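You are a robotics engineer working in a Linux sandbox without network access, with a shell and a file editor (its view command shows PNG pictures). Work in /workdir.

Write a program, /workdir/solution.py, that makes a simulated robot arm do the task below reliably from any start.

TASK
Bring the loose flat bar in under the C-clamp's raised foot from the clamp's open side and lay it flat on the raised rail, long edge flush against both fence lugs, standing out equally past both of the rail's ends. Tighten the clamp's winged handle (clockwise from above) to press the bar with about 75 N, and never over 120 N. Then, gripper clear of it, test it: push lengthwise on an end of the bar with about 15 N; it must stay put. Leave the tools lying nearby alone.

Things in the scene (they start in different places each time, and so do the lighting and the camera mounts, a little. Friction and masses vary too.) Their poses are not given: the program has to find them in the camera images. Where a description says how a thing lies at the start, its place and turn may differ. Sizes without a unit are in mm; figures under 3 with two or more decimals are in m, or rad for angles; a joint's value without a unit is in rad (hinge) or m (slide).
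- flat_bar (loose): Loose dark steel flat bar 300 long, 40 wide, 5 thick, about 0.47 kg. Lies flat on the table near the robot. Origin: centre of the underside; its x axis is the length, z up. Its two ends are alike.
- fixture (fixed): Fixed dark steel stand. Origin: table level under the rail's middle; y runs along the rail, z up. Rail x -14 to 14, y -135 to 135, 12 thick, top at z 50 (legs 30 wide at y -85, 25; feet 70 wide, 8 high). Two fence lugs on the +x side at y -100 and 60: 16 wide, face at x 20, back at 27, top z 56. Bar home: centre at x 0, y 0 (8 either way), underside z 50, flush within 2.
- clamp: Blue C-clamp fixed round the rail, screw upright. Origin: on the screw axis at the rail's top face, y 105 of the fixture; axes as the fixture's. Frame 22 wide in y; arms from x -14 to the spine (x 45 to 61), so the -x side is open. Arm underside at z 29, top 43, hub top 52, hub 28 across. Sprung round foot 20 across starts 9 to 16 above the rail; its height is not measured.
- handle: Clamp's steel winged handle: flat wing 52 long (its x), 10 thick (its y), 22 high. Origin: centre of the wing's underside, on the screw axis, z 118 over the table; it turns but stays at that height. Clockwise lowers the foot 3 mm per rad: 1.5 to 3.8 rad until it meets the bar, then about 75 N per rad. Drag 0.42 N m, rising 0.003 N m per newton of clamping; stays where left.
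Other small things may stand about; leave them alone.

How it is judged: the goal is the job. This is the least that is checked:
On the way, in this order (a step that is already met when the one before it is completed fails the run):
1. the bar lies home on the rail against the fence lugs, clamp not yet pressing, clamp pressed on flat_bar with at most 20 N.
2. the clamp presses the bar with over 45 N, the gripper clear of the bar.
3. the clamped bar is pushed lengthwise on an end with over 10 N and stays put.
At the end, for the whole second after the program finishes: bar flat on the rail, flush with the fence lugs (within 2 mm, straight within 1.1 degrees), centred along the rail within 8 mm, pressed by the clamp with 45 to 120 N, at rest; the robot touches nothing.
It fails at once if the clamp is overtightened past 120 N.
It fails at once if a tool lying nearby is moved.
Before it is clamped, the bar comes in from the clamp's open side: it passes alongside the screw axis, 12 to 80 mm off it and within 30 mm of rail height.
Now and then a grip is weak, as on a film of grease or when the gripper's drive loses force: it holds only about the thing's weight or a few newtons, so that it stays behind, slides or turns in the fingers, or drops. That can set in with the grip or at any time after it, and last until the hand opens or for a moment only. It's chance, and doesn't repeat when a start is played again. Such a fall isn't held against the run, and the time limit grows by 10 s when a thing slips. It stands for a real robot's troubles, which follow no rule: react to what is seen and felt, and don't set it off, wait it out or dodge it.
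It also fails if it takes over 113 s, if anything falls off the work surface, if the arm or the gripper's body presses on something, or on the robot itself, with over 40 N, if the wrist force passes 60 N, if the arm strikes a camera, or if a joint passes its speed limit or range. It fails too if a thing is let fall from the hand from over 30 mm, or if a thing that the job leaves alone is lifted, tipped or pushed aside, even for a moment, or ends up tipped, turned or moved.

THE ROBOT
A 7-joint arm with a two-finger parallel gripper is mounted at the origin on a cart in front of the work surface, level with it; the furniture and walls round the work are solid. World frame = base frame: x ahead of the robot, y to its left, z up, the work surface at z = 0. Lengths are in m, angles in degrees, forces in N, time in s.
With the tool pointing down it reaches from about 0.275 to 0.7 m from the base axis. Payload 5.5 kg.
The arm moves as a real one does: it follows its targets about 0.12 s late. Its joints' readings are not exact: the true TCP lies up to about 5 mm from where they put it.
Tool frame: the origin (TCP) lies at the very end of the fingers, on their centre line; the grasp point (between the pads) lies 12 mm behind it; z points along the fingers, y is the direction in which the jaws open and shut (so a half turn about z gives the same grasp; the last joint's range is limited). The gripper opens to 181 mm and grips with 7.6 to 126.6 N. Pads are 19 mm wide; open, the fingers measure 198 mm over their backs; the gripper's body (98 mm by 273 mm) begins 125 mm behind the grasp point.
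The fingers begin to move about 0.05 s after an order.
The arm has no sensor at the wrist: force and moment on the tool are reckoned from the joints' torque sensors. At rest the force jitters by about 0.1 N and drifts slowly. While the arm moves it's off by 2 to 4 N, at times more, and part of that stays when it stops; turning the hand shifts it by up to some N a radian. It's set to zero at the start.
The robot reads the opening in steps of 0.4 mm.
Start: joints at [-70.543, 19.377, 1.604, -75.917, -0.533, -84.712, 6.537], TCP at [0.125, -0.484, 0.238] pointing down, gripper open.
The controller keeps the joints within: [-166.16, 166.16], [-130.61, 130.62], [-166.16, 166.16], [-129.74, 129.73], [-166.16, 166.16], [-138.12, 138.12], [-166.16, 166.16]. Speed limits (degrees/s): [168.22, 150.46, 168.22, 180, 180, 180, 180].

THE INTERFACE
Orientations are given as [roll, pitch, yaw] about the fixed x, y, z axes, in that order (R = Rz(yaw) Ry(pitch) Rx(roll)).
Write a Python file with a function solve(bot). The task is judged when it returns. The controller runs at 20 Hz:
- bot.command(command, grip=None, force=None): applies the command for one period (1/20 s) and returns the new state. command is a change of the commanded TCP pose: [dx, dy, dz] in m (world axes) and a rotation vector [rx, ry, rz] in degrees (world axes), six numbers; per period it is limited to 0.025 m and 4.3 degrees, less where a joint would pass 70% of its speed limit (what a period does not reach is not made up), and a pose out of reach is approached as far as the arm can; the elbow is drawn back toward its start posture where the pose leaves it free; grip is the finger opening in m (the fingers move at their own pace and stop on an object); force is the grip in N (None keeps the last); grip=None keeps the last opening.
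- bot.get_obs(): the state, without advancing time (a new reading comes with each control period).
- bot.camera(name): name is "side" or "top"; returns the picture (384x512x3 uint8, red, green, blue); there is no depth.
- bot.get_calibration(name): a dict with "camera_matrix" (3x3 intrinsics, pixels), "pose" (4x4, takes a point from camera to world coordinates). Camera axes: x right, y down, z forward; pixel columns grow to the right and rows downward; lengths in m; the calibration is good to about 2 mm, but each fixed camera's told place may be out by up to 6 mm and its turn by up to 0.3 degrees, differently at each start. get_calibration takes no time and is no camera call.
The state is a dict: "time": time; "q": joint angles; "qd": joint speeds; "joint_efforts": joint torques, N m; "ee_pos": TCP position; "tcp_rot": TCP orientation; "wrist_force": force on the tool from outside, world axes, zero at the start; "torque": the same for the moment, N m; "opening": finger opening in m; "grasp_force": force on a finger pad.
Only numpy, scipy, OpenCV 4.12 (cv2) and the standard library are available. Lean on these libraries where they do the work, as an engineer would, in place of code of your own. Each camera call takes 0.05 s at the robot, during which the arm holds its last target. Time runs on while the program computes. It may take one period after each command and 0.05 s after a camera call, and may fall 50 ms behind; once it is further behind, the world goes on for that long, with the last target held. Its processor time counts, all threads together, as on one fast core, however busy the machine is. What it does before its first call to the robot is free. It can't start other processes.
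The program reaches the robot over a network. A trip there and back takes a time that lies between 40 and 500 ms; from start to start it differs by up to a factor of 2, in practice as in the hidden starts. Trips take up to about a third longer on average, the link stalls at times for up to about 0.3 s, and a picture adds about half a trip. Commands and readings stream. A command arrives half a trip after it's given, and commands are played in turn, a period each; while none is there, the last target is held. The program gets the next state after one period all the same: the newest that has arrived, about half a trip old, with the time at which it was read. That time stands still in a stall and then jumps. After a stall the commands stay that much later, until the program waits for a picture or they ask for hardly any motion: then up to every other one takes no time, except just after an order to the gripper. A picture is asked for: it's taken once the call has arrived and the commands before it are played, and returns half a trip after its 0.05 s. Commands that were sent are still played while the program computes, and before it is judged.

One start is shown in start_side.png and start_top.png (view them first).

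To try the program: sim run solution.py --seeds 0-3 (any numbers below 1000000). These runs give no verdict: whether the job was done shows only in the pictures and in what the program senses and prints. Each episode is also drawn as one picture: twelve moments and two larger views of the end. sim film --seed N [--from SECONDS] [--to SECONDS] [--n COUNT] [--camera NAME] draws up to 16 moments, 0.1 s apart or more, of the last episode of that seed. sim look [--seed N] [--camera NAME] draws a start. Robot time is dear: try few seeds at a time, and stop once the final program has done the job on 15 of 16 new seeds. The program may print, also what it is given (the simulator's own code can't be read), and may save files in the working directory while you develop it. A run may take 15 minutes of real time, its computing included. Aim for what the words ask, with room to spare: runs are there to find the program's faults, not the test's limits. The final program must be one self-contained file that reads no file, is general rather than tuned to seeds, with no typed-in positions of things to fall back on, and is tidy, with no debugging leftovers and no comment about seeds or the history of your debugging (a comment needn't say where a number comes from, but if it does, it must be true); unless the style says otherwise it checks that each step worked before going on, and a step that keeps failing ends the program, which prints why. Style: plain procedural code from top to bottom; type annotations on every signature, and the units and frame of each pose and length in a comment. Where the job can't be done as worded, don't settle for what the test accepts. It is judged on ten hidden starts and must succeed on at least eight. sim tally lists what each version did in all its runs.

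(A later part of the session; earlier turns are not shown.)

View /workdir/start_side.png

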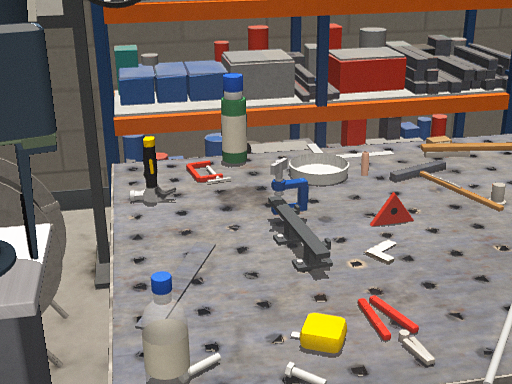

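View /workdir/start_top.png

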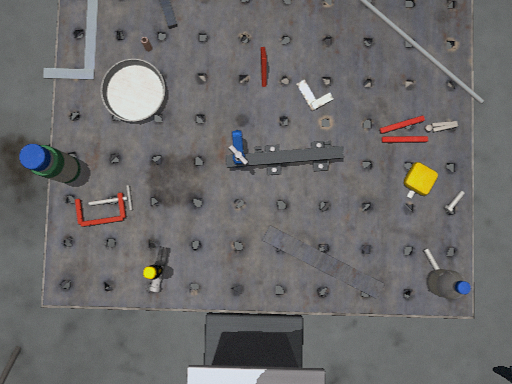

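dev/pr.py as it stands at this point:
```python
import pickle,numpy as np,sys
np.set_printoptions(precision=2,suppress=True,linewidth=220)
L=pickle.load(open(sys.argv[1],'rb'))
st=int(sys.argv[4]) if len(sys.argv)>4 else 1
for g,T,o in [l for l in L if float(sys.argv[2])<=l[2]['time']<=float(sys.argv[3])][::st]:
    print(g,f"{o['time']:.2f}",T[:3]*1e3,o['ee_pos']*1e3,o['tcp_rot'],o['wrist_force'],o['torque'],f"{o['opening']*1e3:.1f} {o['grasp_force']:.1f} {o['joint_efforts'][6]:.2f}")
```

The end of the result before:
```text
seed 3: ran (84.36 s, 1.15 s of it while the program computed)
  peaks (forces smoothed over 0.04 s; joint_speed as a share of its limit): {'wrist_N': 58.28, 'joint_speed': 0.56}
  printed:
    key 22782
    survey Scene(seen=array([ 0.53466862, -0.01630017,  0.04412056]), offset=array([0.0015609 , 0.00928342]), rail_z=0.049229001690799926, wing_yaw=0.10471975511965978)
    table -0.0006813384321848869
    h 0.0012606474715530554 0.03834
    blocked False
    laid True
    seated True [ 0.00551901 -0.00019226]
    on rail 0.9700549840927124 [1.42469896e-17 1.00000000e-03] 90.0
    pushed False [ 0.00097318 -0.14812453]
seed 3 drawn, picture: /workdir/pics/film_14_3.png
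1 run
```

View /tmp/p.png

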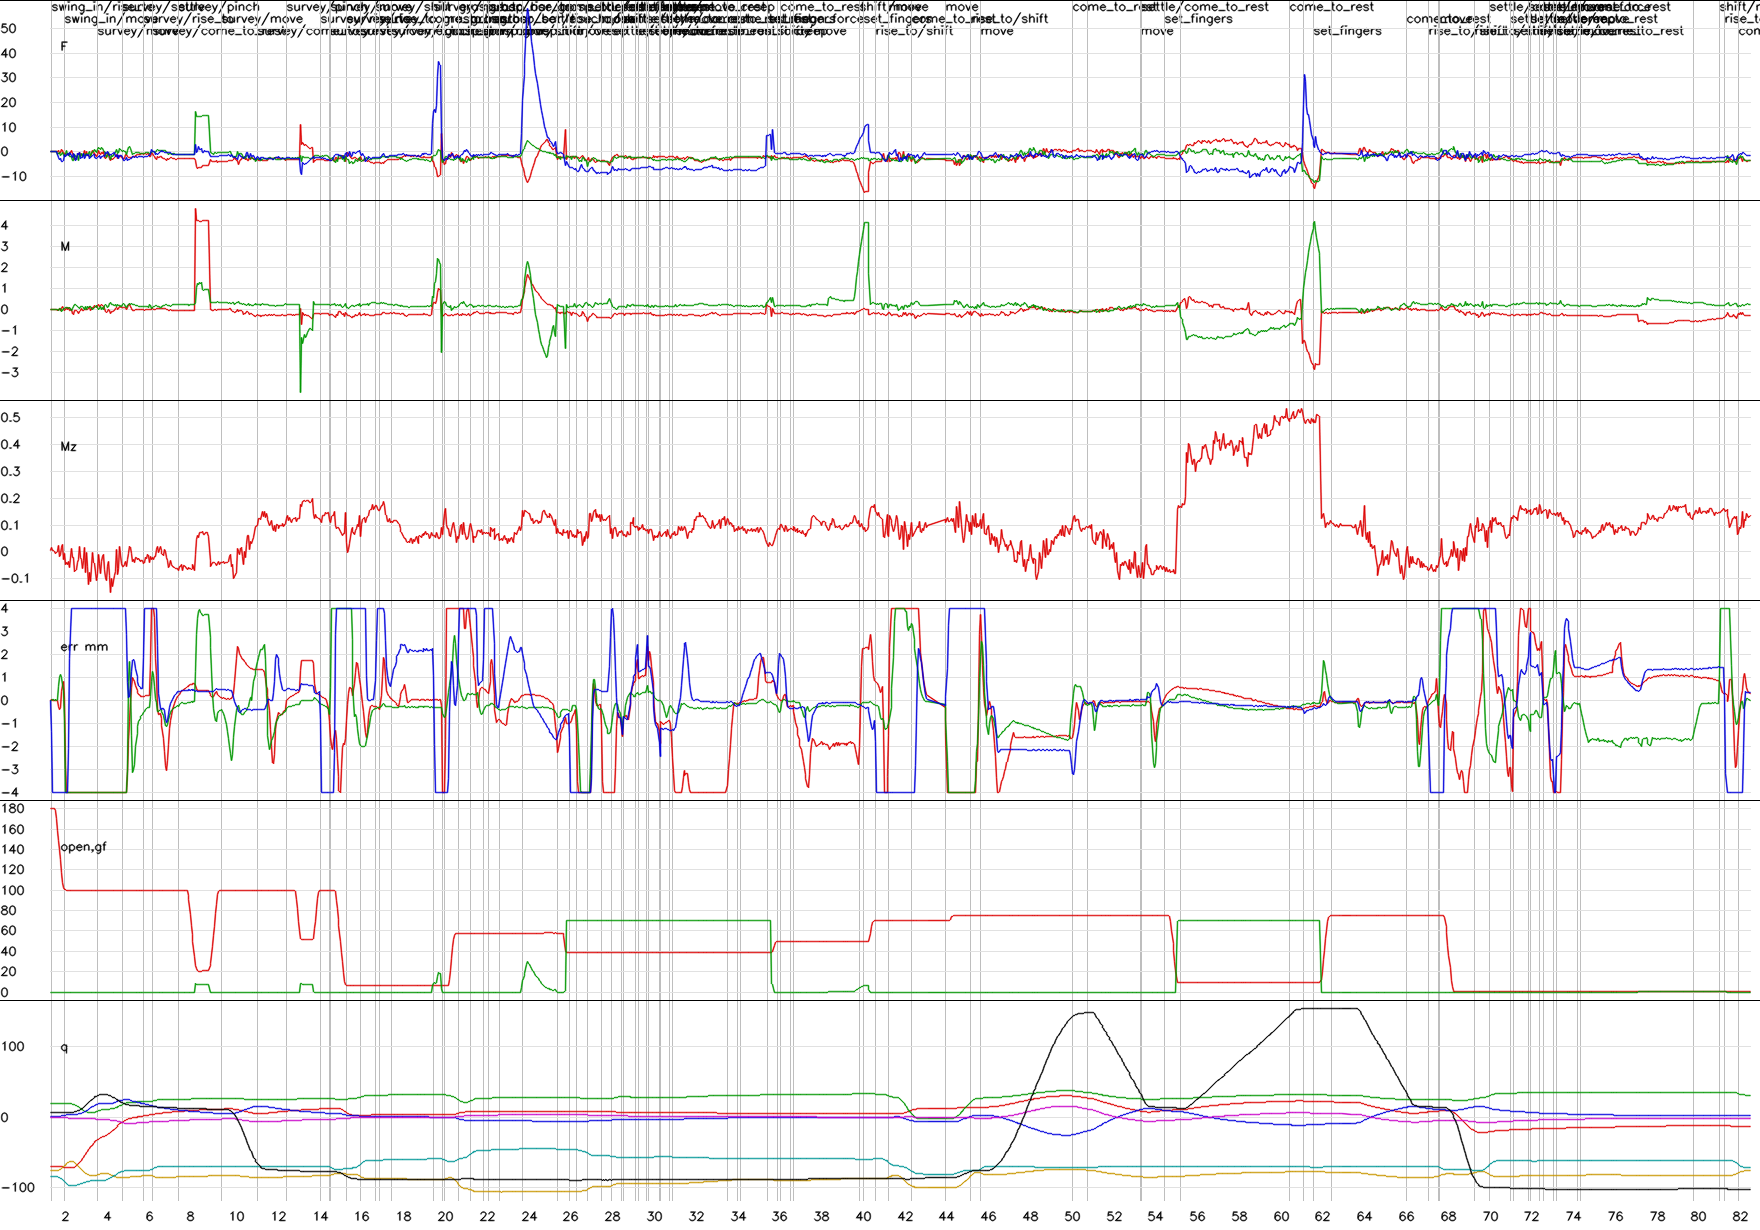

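```bash
cd /workdir; python3 dev/pr.py data/log22782.pkl 19.2 20.3; python3 dev/pr.py data/log22782.pkl 22.3 26.3;  python3 dev/pr.py data/log22782.pkl 60.6 62.3 2
cat > dev/mz.py <<'E'
import pickle,numpy as np,sys,cv2
L=pickle.load(open(sys.argv[1],'rb'));L=[l for l in L if float(sys.argv[2])<=l[2]['time']<=float(sys.argv[3])]
im=np.full((800,1400,3),255,np.uint8)
for v in np.arange(-.2,.9,.1): y=int(640-v*700);cv2.line(im,(0,y),(1400,y),(220,220,220));cv2.putText(im,f'{v:.1f}',(0,y),0,.4,(0,0,0))
for g,T,o in L:
    c=(0,0,255) if o['grasp_force']>5 else (255,0,0) if o['qd'][6]>5 else (0,160,0) if o['qd'][6]<-5 else (0,0,0)
    cv2.circle(im,(int(700+o['q'][6]*4),int(640-o['torque'][2]*700)),2,c,-1)
cv2.imwrite('/tmp/mz.png',im)
E
python3 dev/mz.py data/log22782.pkl 46 67
```

View /tmp/mz.png

```text
survey/touch_down 19.22 [536.67 -17.01  49.73] [536.7  -17.31  51.87] [180.    -0.    92.52] [-2.21 -3.12 -1.45] [-0.25  0.16  0.05] 6.0 0.0 -0.81
survey/touch_down 19.27 [536.67 -17.01  49.48] [536.67 -17.31  51.6 ] [-180.     -0.     92.53] [-2.39 -3.34 -0.97] [-0.24  0.15  0.07] 6.0 0.0 -0.81
survey/touch_down 19.32 [536.67 -17.01  49.23] [536.68 -17.32  51.36] [-180.     -0.     92.52] [-2.19 -3.39 -1.05] [-0.24  0.15  0.07] 6.0 0.0 -0.81
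survey/touch_down 19.34 [536.67 -17.01  48.98] [536.68 -17.31  51.24] [-180.      0.     92.53] [-2.16 -3.22 -0.81] [-0.22  0.14  0.06] 6.0 0.0 -0.82
survey/touch_down 19.42 [536.67 -17.01  48.73] [536.65 -17.3   50.86] [-179.99   -0.     92.52] [-2.32 -3.52 -0.86] [-0.25  0.16  0.08] 6.0 0.0 -0.81
survey/touch_down 19.45 [536.67 -17.01  48.48] [536.69 -17.29  50.72] [-180.     -0.     92.53] [-2.34 -3.36 -0.88] [-0.23  0.15  0.07] 6.0 0.0 -0.80
survey/touch_down 19.52 [536.67 -17.01  48.23] [536.69 -17.31  50.4 ] [180.    -0.    92.52] [-2.37 -3.52 -1.24] [-0.26  0.17  0.07] 6.0 0.0 -0.83
survey/touch_down 19.57 [536.67 -17.01  47.98] [536.67 -17.31  50.15] [-180.     -0.     92.53] [-2.23 -3.62 -1.15] [-0.27  0.15  0.07] 6.0 0.0 -0.82
survey/touch_down 19.62 [536.67 -17.01  47.73] [536.65 -17.32  49.88] [-180.     -0.     92.53] [-2.3  -3.84 -1.34] [-0.27  0.16  0.05] 6.0 0.0 -0.81
survey/touch_down 19.66 [536.67 -17.01  47.48] [536.7  -17.32  49.68] [-180.     -0.     92.52] [-2.28 -3.86 -1.04] [-0.28  0.16  0.06] 6.0 0.0 -0.82
survey/touch_down 19.72 [536.67 -17.01  47.23] [536.67 -17.31  49.39] [-180.     -0.     92.52] [-2.17 -3.56 -0.84] [-0.25  0.15  0.07] 6.0 0.0 -0.83
survey/touch_down 19.77 [536.67 -17.01  46.98] [536.68 -17.34  49.23] [-180.      0.     92.52] [-3.92 -2.12 11.54] [0.18 0.6  0.06] 6.0 6.2 -0.81
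survey/rise_to 19.80 [536.67 -17.01  48.11] [536.66 -17.32  49.19] [-180.      0.     92.53] [-3.88 -1.56 16.29] [0.34 0.58 0.06] 6.0 8.6 -0.81
survey/rise_to 19.84 [536.67 -17.01  51.15] [536.69 -17.33  49.2 ] [180.     0.    92.53] [-6.06 -1.63 17.32] [0.32 1.25 0.06] 6.0 9.1 -0.81
survey/rise_to 19.90 [536.67 -17.01  55.54] [536.69 -17.32  49.21] [180.     0.    92.53] [-6.34 -1.73 15.89] [0.28 1.33 0.05] 6.0 8.3 -0.84
survey/rise_to 19.96 [536.67 -17.01  60.75] [536.71 -17.32  49.2 ] [179.99   0.    92.52] [-7.65 -1.23 18.89] [0.41 1.69 0.07] 6.0 9.8 -0.81
survey/rise_to 19.99 [536.67 -17.01  66.23] [536.7  -17.32  49.16] [179.99   0.    92.53] [-10.18   0.16  30.67] [0.78 2.43 0.06] 6.0 15.7 -0.81
survey/rise_to 20.07 [536.67 -17.01  71.44] [536.67 -17.34  49.14] [180.     0.01  92.53] [-10.09   0.88  36.64] [0.97 2.37 0.05] 6.0 18.7 -0.81
survey/rise_to 20.10 [536.67 -17.01  75.83] [536.69 -17.34  49.14] [179.99   0.01  92.53] [-9.55  0.65 35.54] [0.93 2.23 0.05] 6.0 18.1 -0.81
survey/rise_to 20.16 [536.67 -17.01  78.87] [536.71 -17.34  49.15] [179.99   0.01  92.52] [-9.17  0.46 35.02] [0.88 2.13 0.06] 6.0 17.9 -0.80
survey/rise_to 20.21 [536.67 -17.01  80.  ] [536.41 -17.32  49.23] [-179.97    0.01   92.53] [ 7.24 -2.88  6.63] [-0.09 -2.03  0.09] 6.0 3.2 -0.73
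grasp_bar 20.26 [536.67 -17.01  80.  ] [532.58 -17.6   50.09] [-179.52    0.02   92.53] [-3.15 -4.58 -2.89] [-0.33  0.22  0.06] 6.0 0.0 -0.69
grasp_bar/shift 22.30 [446.06 -19.69   5.49] [446.5  -19.98  12.13] [179.94  -0.01  90.17] [-2.12 -2.24 -1.14] [-0.17  0.14  0.07] 57.9 0.0 -0.80
grasp_bar/shift 22.37 [446.06 -19.69   3.3 ] [446.42 -19.92  12.15] [179.94  -0.01  90.18] [-2.21 -2.29 -1.01] [-0.16  0.16  0.07] 57.9 0.0 -0.80
grasp_bar/shift 22.41 [446.06 -19.69   2.38] [446.38 -19.91  12.18] [179.94  -0.01  90.19] [-2.36 -2.21 -1.01] [-0.16  0.17  0.07] 57.9 0.0 -0.81
grasp_bar/come_to_rest 22.46 [446.06 -19.69   2.38] [446.34 -19.93  12.2 ] [179.94  -0.01  90.19] [-2.46 -2.06 -1.05] [-0.16  0.17  0.07] 57.9 0.0 -0.81
grasp_bar/come_to_rest 22.52 [446.06 -19.69   2.38] [446.85 -19.89  12.07] [179.87  -0.02  90.19] [-2.54 -2.65 -0.61] [-0.19  0.19  0.06] 57.9 0.0 -0.84
grasp_bar/come_to_rest 22.56 [446.06 -19.69   2.38] [447.6  -19.85  11.47] [179.78  -0.02  90.19] [-2.37 -2.22 -0.26] [-0.15  0.16  0.09] 57.9 0.0 -0.81
grasp_bar/come_to_rest 22.60 [446.06 -19.69   2.38] [447.83 -19.84  10.11] [179.75  -0.02  90.2 ] [-2.29 -2.89 -0.45] [-0.2   0.14  0.09] 57.9 0.0 -0.83
grasp_bar/come_to_rest 22.63 [446.06 -19.69   2.38] [447.58 -19.84   8.57] [179.78  -0.02  90.2 ] [-2.09 -2.99 -0.68] [-0.21  0.13  0.07] 57.9 0.0 -0.83
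grasp_bar/come_to_rest 22.71 [446.06 -19.69   2.38] [446.29 -19.92   4.83] [179.96  -0.01  90.19] [-2.54 -2.47 -1.25] [-0.18  0.16  0.09] 57.9 0.0 -0.77
grasp_bar/come_to_rest 22.74 [446.06 -19.69   2.38] [445.64 -19.97   3.54] [-179.95   -0.     90.19] [-2.08 -2.71 -1.25] [-0.18  0.16  0.05] 57.9 0.0 -0.82
grasp_bar/come_to_rest 22.81 [446.06 -19.69   2.38] [445.08 -20.03   2.19] [-179.86    0.01   90.19] [-2.39 -1.92 -1.6 ] [-0.14  0.17  0.06] 57.9 0.0 -0.81
grasp_bar/come_to_rest 22.86 [446.06 -19.69   2.38] [445.16 -20.07   2.03] [-179.87    0.01   90.19] [-1.97 -1.97 -1.49] [-0.15  0.13  0.07] 57.9 0.0 -0.80
grasp_bar/come_to_rest 22.92 [446.06 -19.69   2.38] [445.21 -20.11   2.06] [-179.88    0.01   90.19] [-1.91 -2.04 -1.07] [-0.16  0.13  0.07] 57.9 0.0 -0.83
grasp_bar/touch_down 22.95 [446.06 -19.69   2.13] [445.19 -20.12   2.08] [-179.88    0.01   90.19] [-1.82 -2.03 -1.06] [-0.15  0.12  0.04] 57.9 0.0 -0.82
grasp_bar/touch_down 23.00 [446.06 -19.69   1.88] [445.17 -20.14   2.11] [-179.89    0.01   90.19] [-1.82 -2.14 -1.15] [-0.15  0.12  0.05] 57.9 0.0 -0.82
grasp_bar/touch_down 23.06 [446.06 -19.69   1.63] [445.07 -20.12   2.11] [-179.88    0.01   90.19] [-1.61 -2.08 -1.24] [-0.16  0.11  0.05] 57.9 0.0 -0.84
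grasp_bar/touch_down 23.12 [446.06 -19.69   1.38] [445.05 -20.08   2.14] [-179.89    0.01   90.2 ] [-1.68 -2.05 -1.18] [-0.16  0.12  0.04] 57.9 0.0 -0.83
grasp_bar/touch_down 23.17 [446.06 -19.69   1.13] [445.02 -20.08   2.17] [-179.89    0.01   90.2 ] [-1.75 -1.94 -1.22] [-0.15  0.13  0.06] 57.9 0.0 -0.83
grasp_bar/touch_down 23.21 [446.06 -19.69   0.88] [445.   -20.09   2.19] [-179.89    0.01   90.2 ] [-1.63 -1.91 -1.13] [-0.15  0.11  0.06] 57.9 0.0 -0.83
grasp_bar/touch_down 23.26 [446.06 -19.69   0.63] [444.95 -20.09   2.2 ] [-179.89    0.01   90.19] [-1.57 -1.87 -1.06] [-0.15  0.11  0.05] 57.9 0.0 -0.82
grasp_bar/touch_down 23.31 [446.06 -19.69   0.38] [445.01 -20.06   2.22] [-179.91    0.     90.19] [-1.8  -2.06 -1.22] [-0.16  0.15  0.05] 57.9 0.0 -0.83
grasp_bar/touch_down 23.36 [446.06 -19.69   0.13] [445.43 -20.04   2.24] [-179.96   -0.     90.19] [-1.3  -2.44 -0.92] [-0.17  0.09  0.03] 57.9 0.0 -0.86
grasp_bar/touch_down 23.41 [446.06 -19.69  -0.12] [445.68 -20.     2.24] [180.    -0.01  90.19] [-1.68 -2.59 -1.36] [-0.2   0.13  0.05] 57.9 0.0 -0.84
grasp_bar/touch_down 23.46 [446.06 -19.69  -0.37] [445.9  -19.97   2.26] [179.97  -0.01  90.2 ] [-1.55 -2.49 -1.45] [-0.21  0.12  0.04] 57.9 0.0 -0.85
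grasp_bar/touch_down 23.51 [446.06 -19.69  -0.62] [446.05 -19.96   2.16] [179.95  -0.01  90.2 ] [-1.74 -2.4  -1.53] [-0.2   0.13  0.05] 57.9 0.0 -0.86
grasp_bar/touch_down 23.56 [446.06 -19.69  -0.72] [446.11 -19.97   1.9 ] [179.94  -0.01  90.19] [-1.82 -2.42 -1.55] [-0.21  0.13  0.05] 57.9 0.0 -0.84
grasp_bar/touch_down 23.62 [446.06 -19.69  -0.97] [446.05 -19.96   1.43] [179.96  -0.01  90.2 ] [-1.42 -2.46 -1.83] [-0.22  0.1   0.04] 57.9 0.0 -0.84
grasp_bar/touch_down 23.65 [446.06 -19.69  -1.22] [446.05 -19.98   1.17] [179.97  -0.01  90.2 ] [-1.44 -2.31 -1.68] [-0.2   0.1   0.04] 57.9 0.0 -0.83
grasp_bar/touch_down 23.71 [446.06 -19.69  -1.47] [445.96 -20.     0.7 ] [180.    -0.    90.19] [-1.8  -2.05 -1.47] [-0.16  0.12  0.07] 57.9 0.0 -0.84
grasp_bar/touch_down 23.76 [446.06 -19.69  -1.72] [445.98 -19.98   0.37] [-180.    -0.    90.2] [-2.03 -1.99 -1.33] [-0.17  0.14  0.06] 57.9 0.0 -0.82
grasp_bar/touch_down 23.81 [446.06 -19.69  -1.97] [445.99 -19.99   0.09] [-180.    -0.    90.2] [-2.28 -2.09 -1.39] [-0.18  0.16  0.08] 57.9 0.0 -0.83
grasp_bar/touch_down 23.86 [446.06 -19.69  -2.22] [446.05 -20.01  -0.12] [-180.     -0.     90.19] [-2.45 -1.98 -1.11] [-0.14  0.17  0.08] 57.9 0.0 -0.79
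grasp_bar/touch_down 23.92 [446.06 -19.69  -2.47] [446.11 -20.01  -0.35] [180.   -0.   90.2] [-2.58 -2.07 -1.  ] [-0.16  0.18  0.1 ] 57.9 0.0 -0.81
grasp_bar/touch_down 23.95 [446.06 -19.69  -2.72] [446.15 -20.    -0.46] [179.99  -0.    90.2 ] [-2.5  -1.86 -0.85] [-0.14  0.17  0.08] 57.9 0.0 -0.79
grasp_bar/touch_down 24.02 [446.06 -19.69  -2.97] [446.27 -19.98  -0.68] [179.98  -0.    90.2 ] [-4.5  -1.33  7.54] [0.08 0.47 0.1 ] 57.9 4.2 -0.78
grasp_bar/creep 24.06 [446.06 -19.69  -2.77] [446.27 -19.99  -0.76] [179.98  -0.    90.21] [-5.9   0.19 20.79] [0.53 0.45 0.15] 57.9 10.8 -0.71
grasp_bar/creep 24.09 [446.06 -19.69  -2.57] [446.26 -20.02  -0.79] [179.98   0.    90.21] [-6.95  0.84 26.23] [0.7  0.66 0.13] 57.9 13.5 -0.73
grasp_bar/creep 24.16 [446.06 -19.69  -2.37] [446.29 -20.    -0.79] [179.97  -0.    90.21] [-8.69  1.33 31.54] [0.84 1.19 0.15] 57.9 16.3 -0.72
grasp_bar/creep 24.18 [446.06 -19.69  -2.17] [446.28 -20.    -0.82] [179.97  -0.    90.21] [-9.5   1.81 35.8 ] [0.98 1.39 0.15] 57.9 18.3 -0.75
grasp_bar/creep 24.27 [446.06 -19.69  -1.97] [446.31 -20.04  -0.85] [179.97   0.    90.21] [-11.84   3.7   52.7 ] [1.47 2.07 0.15] 57.9 26.8 -0.71
grasp_bar/creep 24.32 [446.06 -19.69  -1.77] [446.28 -20.04  -0.87] [179.97   0.    90.21] [-12.38   4.34  58.36] [1.66 2.26 0.14] 57.9 29.6 -0.74
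grasp_bar/creep 24.37 [446.06 -19.69  -1.57] [446.29 -20.02  -0.88] [179.96   0.    90.21] [-11.88   4.14  55.92] [1.58 2.13 0.14] 57.9 28.3 -0.73
grasp_bar/creep 24.41 [446.06 -19.69  -1.37] [446.29 -20.02  -0.86] [179.96   0.    90.21] [-10.91   3.78  52.74] [1.48 1.91 0.14] 57.9 26.8 -0.74
grasp_bar/creep 24.45 [446.06 -19.69  -1.17] [446.27 -20.01  -0.86] [179.96   0.    90.21] [-9.8   3.34 49.53] [1.37 1.62 0.13] 57.9 25.2 -0.73
grasp_bar/creep 24.52 [446.06 -19.69  -0.97] [446.3  -20.01  -0.83] [179.95   0.    90.21] [-7.9   2.87 44.7 ] [1.23 1.11 0.12] 57.9 22.8 -0.76
grasp_bar/creep 24.56 [446.06 -19.69  -0.77] [446.28 -20.02  -0.83] [179.95   0.    90.21] [-6.79  2.64 41.76] [1.16 0.81 0.12] 57.9 21.3 -0.78
grasp_bar/creep 24.60 [446.06 -19.69  -0.57] [446.28 -20.    -0.82] [179.95   0.    90.21] [-5.65  2.31 38.94] [1.09 0.51 0.11] 57.9 19.9 -0.76
grasp_bar/creep 24.66 [446.06 -19.69  -0.49] [446.28 -20.01  -0.81] [179.94   0.01  90.22] [-4.26  2.04 34.96] [0.98 0.11 0.11] 57.9 17.9 -0.76
grasp_bar/creep 24.71 [446.06 -19.69  -0.41] [446.27 -20.01  -0.8 ] [179.94   0.01  90.22] [-2.96  1.67 31.61] [ 0.9  -0.22  0.12] 57.9 16.2 -0.78
grasp_bar/creep 24.77 [446.06 -19.69  -0.33] [446.26 -20.03  -0.78] [179.94   0.01  90.22] [-1.51  1.34 27.86] [ 0.8  -0.61  0.12] 57.9 14.4 -0.77
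grasp_bar/creep 24.82 [446.06 -19.69  -0.25] [446.24 -20.03  -0.78] [179.94   0.01  90.22] [-0.35  1.09 24.66] [ 0.74 -0.94  0.11] 57.9 12.8 -0.78
grasp_bar/creep 24.86 [446.06 -19.69  -0.17] [446.26 -20.01  -0.77] [179.93   0.01  90.22] [ 0.63  0.93 22.06] [ 0.66 -1.2   0.11] 57.9 11.5 -0.77
grasp_bar/creep 24.91 [446.06 -19.69  -0.09] [446.25 -20.02  -0.76] [179.93   0.01  90.21] [ 1.67  0.62 19.13] [ 0.59 -1.48  0.11] 57.9 10.0 -0.78
grasp_bar/creep 24.96 [446.06 -19.69  -0.01] [446.21 -20.01  -0.76] [179.93   0.01  90.22] [ 2.36  0.3  16.67] [ 0.51 -1.65  0.12] 57.9 8.8 -0.76
grasp_bar/creep 25.01 [446.06 -19.69   0.07] [446.21 -19.99  -0.75] [179.93   0.01  90.23] [ 2.82  0.22 14.54] [ 0.46 -1.77  0.15] 57.9 7.7 -0.76
grasp_bar/creep 25.06 [446.06 -19.69   0.15] [446.2  -20.02  -0.74] [179.93   0.01  90.23] [ 3.29  0.23 12.45] [ 0.43 -1.88  0.15] 57.9 6.7 -0.73
grasp_bar/creep 25.12 [446.06 -19.69   0.23] [446.18 -20.03  -0.74] [179.93   0.01  90.22] [ 3.83  0.03 10.15] [ 0.37 -2.03  0.15] 58.2 5.6 -0.74
grasp_bar/creep 25.16 [446.06 -19.69   0.31] [446.14 -20.02  -0.74] [179.93   0.01  90.22] [ 4.31 -0.15  8.8 ] [ 0.33 -2.14  0.14] 58.2 4.9 -0.73
grasp_bar/creep 25.21 [446.06 -19.69   0.39] [446.14 -20.02  -0.72] [179.93   0.01  90.22] [ 4.99 -0.31  7.2 ] [ 0.28 -2.27  0.14] 58.2 4.0 -0.75
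grasp_bar/creep 25.27 [446.06 -19.69   0.47] [446.11 -20.03  -0.71] [179.93   0.01  90.22] [ 4.84 -0.4   5.89] [ 0.23 -2.19  0.13] 58.2 3.5 -0.74
grasp_bar/creep 25.32 [446.06 -19.69   0.55] [446.08 -20.03  -0.7 ] [179.93   0.01  90.22] [ 3.67 -0.55  5.63] [ 0.23 -1.79  0.13] 58.2 3.2 -0.74
grasp_bar/creep 25.36 [446.06 -19.69   0.63] [446.02 -20.05  -0.71] [179.93   0.02  90.22] [ 3.17 -0.57  5.11] [ 0.22 -1.62  0.13] 58.2 3.0 -0.78
grasp_bar/creep 25.38 [446.06 -19.69   0.71] [446.   -20.05  -0.7 ] [179.93   0.02  90.22] [ 2.66 -0.51  4.66] [ 0.21 -1.52  0.14] 58.2 2.8 -0.74
grasp_bar/creep 25.46 [446.06 -19.69   0.79] [445.95 -20.05  -0.68] [179.94   0.01  90.21] [ 1.58 -0.62  3.7 ] [ 0.18 -1.17  0.13] 58.2 2.3 -0.75
grasp_bar/creep 25.52 [446.06 -19.69   0.87] [445.9  -20.08  -0.67] [179.94   0.01  90.2 ] [ 0.81 -0.69  2.82] [ 0.18 -0.92  0.12] 58.2 1.9 -0.77
grasp_bar/creep 25.57 [446.06 -19.69   0.95] [445.81 -20.08  -0.67] [179.95   0.01  90.2 ] [ 0.8  -0.81  1.9 ] [ 0.08 -0.77  0.11] 57.9 1.5 -0.75
grasp_bar/creep 25.61 [446.06 -19.69   1.03] [445.37 -20.17  -0.66] [180.     0.02  90.2 ] [ 1.3  -1.39  3.01] [ 0.02 -1.1   0.1 ] 57.9 2.2 -0.81
grasp_bar/creep 25.66 [446.06 -19.69   1.11] [444.92 -20.25  -0.62] [-179.95    0.03   90.19] [ 1.81 -1.13  4.06] [ 0.11 -1.31  0.12] 58.2 2.5 -0.84
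grasp_bar/creep 25.69 [446.06 -19.69   1.19] [444.6  -20.28  -0.55] [-179.9     0.03   90.19] [-1.2  -2.58  0.3 ] [-0.15 -0.17  0.07] 57.9 0.5 -0.85
grasp_bar/set_fingers 25.76 [446.06 -19.69   1.19] [443.8  -20.39  -0.39] [-179.78    0.04   90.18] [-3.06 -2.2  -0.58] [-0.16  0.22  0.09] 57.9 0.0 -0.92
grasp_bar/set_fingers 25.81 [446.06 -19.69   1.19] [443.97 -20.43  -0.22] [-179.79    0.04   90.18] [-2.5  -2.01 -0.74] [-0.14  0.16  0.07] 57.9 0.0 -0.98
grasp_bar/set_fingers 25.87 [446.06 -19.69   1.19] [444.41 -20.42   0.01] [-179.82    0.04   90.21] [-2.09 -3.01 -0.55] [-0.18  0.14  0.07] 57.9 0.0 -0.75
grasp_bar/set_fingers 25.90 [446.06 -19.69   1.19] [444.58 -20.24   0.11] [-179.83    0.02   90.19] [-2.46 -2.47 -0.46] [-0.16  0.16  0.07] 57.9 0.0 -0.77
grasp_bar/set_fingers 25.96 [446.06 -19.69   1.19] [444.8  -20.1    0.25] [-179.84    0.01   90.18] [-2.23 -2.42 -0.9 ] [-0.16  0.15  0.06] 57.9 0.0 -0.81
grasp_bar/set_fingers 26.01 [446.06 -19.69   1.19] [444.92 -20.11   0.35] [-179.85    0.01   90.18] [-2.34 -2.34 -1.33] [-0.17  0.16  0.08] 57.9 0.0 -0.79
grasp_bar/set_fingers 26.03 [446.06 -19.69   1.19] [444.96 -20.08   0.39] [-179.85    0.01   90.19] [-2.53 -2.46 -1.08] [-0.17  0.16  0.07] 55.4 0.0 -0.82
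grasp_bar/set_fingers 26.12 [446.06 -19.69   1.19] [445.28 -20.12   0.52] [-179.88    0.02   90.19] [ 8.91 -2.76 -5.54] [-0.19 -1.85  0.07] 41.2 1.9 -0.87
grasp_bar/set_fingers 26.17 [446.06 -19.69   1.19] [445.05 -20.12   0.57] [-179.85    0.02   90.18] [-3.2  -1.65 -3.97] [-0.08  0.24  0.07] 38.3 70.0 -0.92
grasp_bar/set_fingers 26.22 [446.06 -19.69   1.19] [445.05 -20.12   0.57] [-179.85    0.02   90.19] [-2.12 -1.99 -4.73] [-0.11  0.11  0.08] 38.3 70.0 -0.95
grasp_bar/set_fingers 26.27 [446.06 -19.69   1.19] [445.04 -20.13   0.58] [-179.85    0.02   90.19] [-2.15 -2.09 -5.62] [-0.15  0.09  0.05] 38.3 70.0 -0.94
 60.60 [531.6   97.88 123.  ] [531.25  97.54 122.7 ] [ 179.99   -0.03 -127.55] [ 3.57 -2.01 -9.07] [-0.07 -0.88  0.5 ] 9.6 69.9 1.55
 60.70 [531.6   97.88 123.  ] [531.24  97.57 122.7 ] [ 179.98   -0.04 -130.41] [ 2.7  -2.43 -7.95] [-0.09 -0.78  0.5 ] 9.6 69.9 1.55
come_to_rest 60.80 [531.6   97.88 123.  ] [531.22  97.57 122.68] [ 179.99   -0.04 -133.28] [ 2.22 -2.49 -5.85] [-0.14 -0.66  0.5 ] 9.6 69.9 1.53
come_to_rest 60.88 [531.6   97.88 123.  ] [531.21  97.58 122.71] [ 179.98   -0.04 -135.67] [ 2.22 -2.64 -6.54] [-0.11 -0.68  0.5 ] 9.6 69.9 1.54
come_to_rest 60.99 [531.6   97.88 123.  ] [531.18  97.63 122.69] [ 179.98   -0.04 -138.76] [ 2.29 -2.92 -6.98] [-0.21 -0.7   0.52] 9.6 69.9 1.55
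come_to_rest 61.10 [531.6   97.88 123.  ] [531.21  97.6  122.7 ] [ 179.99   -0.03 -141.55] [ 1.72 -2.04 -6.09] [ 0.22 -0.57  0.51] 9.6 69.9 1.22
come_to_rest 61.20 [531.6   97.88 123.  ] [531.19  97.59 122.67] [ 179.99   -0.04 -142.54] [ 1.18 -1.43 -4.63] [ 0.42 -0.43  0.53] 9.6 69.9 1.36
come_to_rest 61.30 [531.6   97.88 123.  ] [531.17  97.61 122.66] [ 179.98   -0.04 -142.87] [ 1.42 -0.96 -4.73] [ 0.48 -0.43  0.52] 9.6 69.9 1.40
come_to_rest 61.40 [531.6   97.88 123.  ] [531.19  97.7  122.61] [ 179.99   -0.06 -142.98] [-1.36 -8.26  3.87] [-1.61  0.33  0.52] 9.6 69.9 1.42
 61.50 [531.6   97.88 123.  ] [531.22  97.68 122.43] [ 180.     -0.13 -142.94] [-4.88 -7.76 31.25] [-1.47  1.39  0.48] 9.6 69.9 1.37
 61.60 [531.6   97.88 123.  ] [531.27  97.71 122.53] [ 179.98   -0.15 -142.94] [-7.   -9.24 18.38] [-1.88  2.    0.49] 9.6 69.9 1.36
 61.71 [531.6   97.88 123.  ] [531.29  97.71 122.56] [ 179.97   -0.17 -142.95] [-9.38 -9.76 15.27] [-2.04  2.69  0.49] 9.6 69.9 1.38
 61.80 [531.6   97.88 123.  ] [531.3   97.7  122.59] [ 179.96   -0.19 -142.95] [-11.44 -10.89   9.76] [-2.36  3.21  0.48] 9.6 69.9 1.38
 61.91 [531.6   97.88 123.  ] [531.34  97.75 122.64] [ 179.95   -0.2  -142.95] [-13.55 -11.86   4.58] [-2.66  3.82  0.48] 9.6 69.9 1.37
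set_fingers 61.98 [531.6   97.88 123.  ] [531.36  97.76 122.65] [ 179.94   -0.22 -142.95] [-14.81 -12.54   1.64] [-2.86  4.18  0.48] 9.6 69.9 1.37
set_fingers 62.09 [531.6   97.88 123.  ] [531.32  97.73 122.64] [ 179.94   -0.23 -142.95] [-12.21 -11.96   3.3 ] [-2.63  3.43  0.51] 9.6 69.9 1.41
set_fingers 62.21 [531.6   97.88 123.  ] [531.3   97.76 122.65] [ 179.93   -0.23 -142.95] [ -9.39 -11.89   0.3 ] [-2.61  2.64  0.5 ] 9.6 69.9 1.40
set_fingers 62.30 [531.6   97.88 123.  ] [531.51  98.18 122.72] [ 179.92   -0.19 -142.99] [ 0.94 -2.   -0.74] [-0.05 -0.15  0.12] 12.1 0.0 0.94
```

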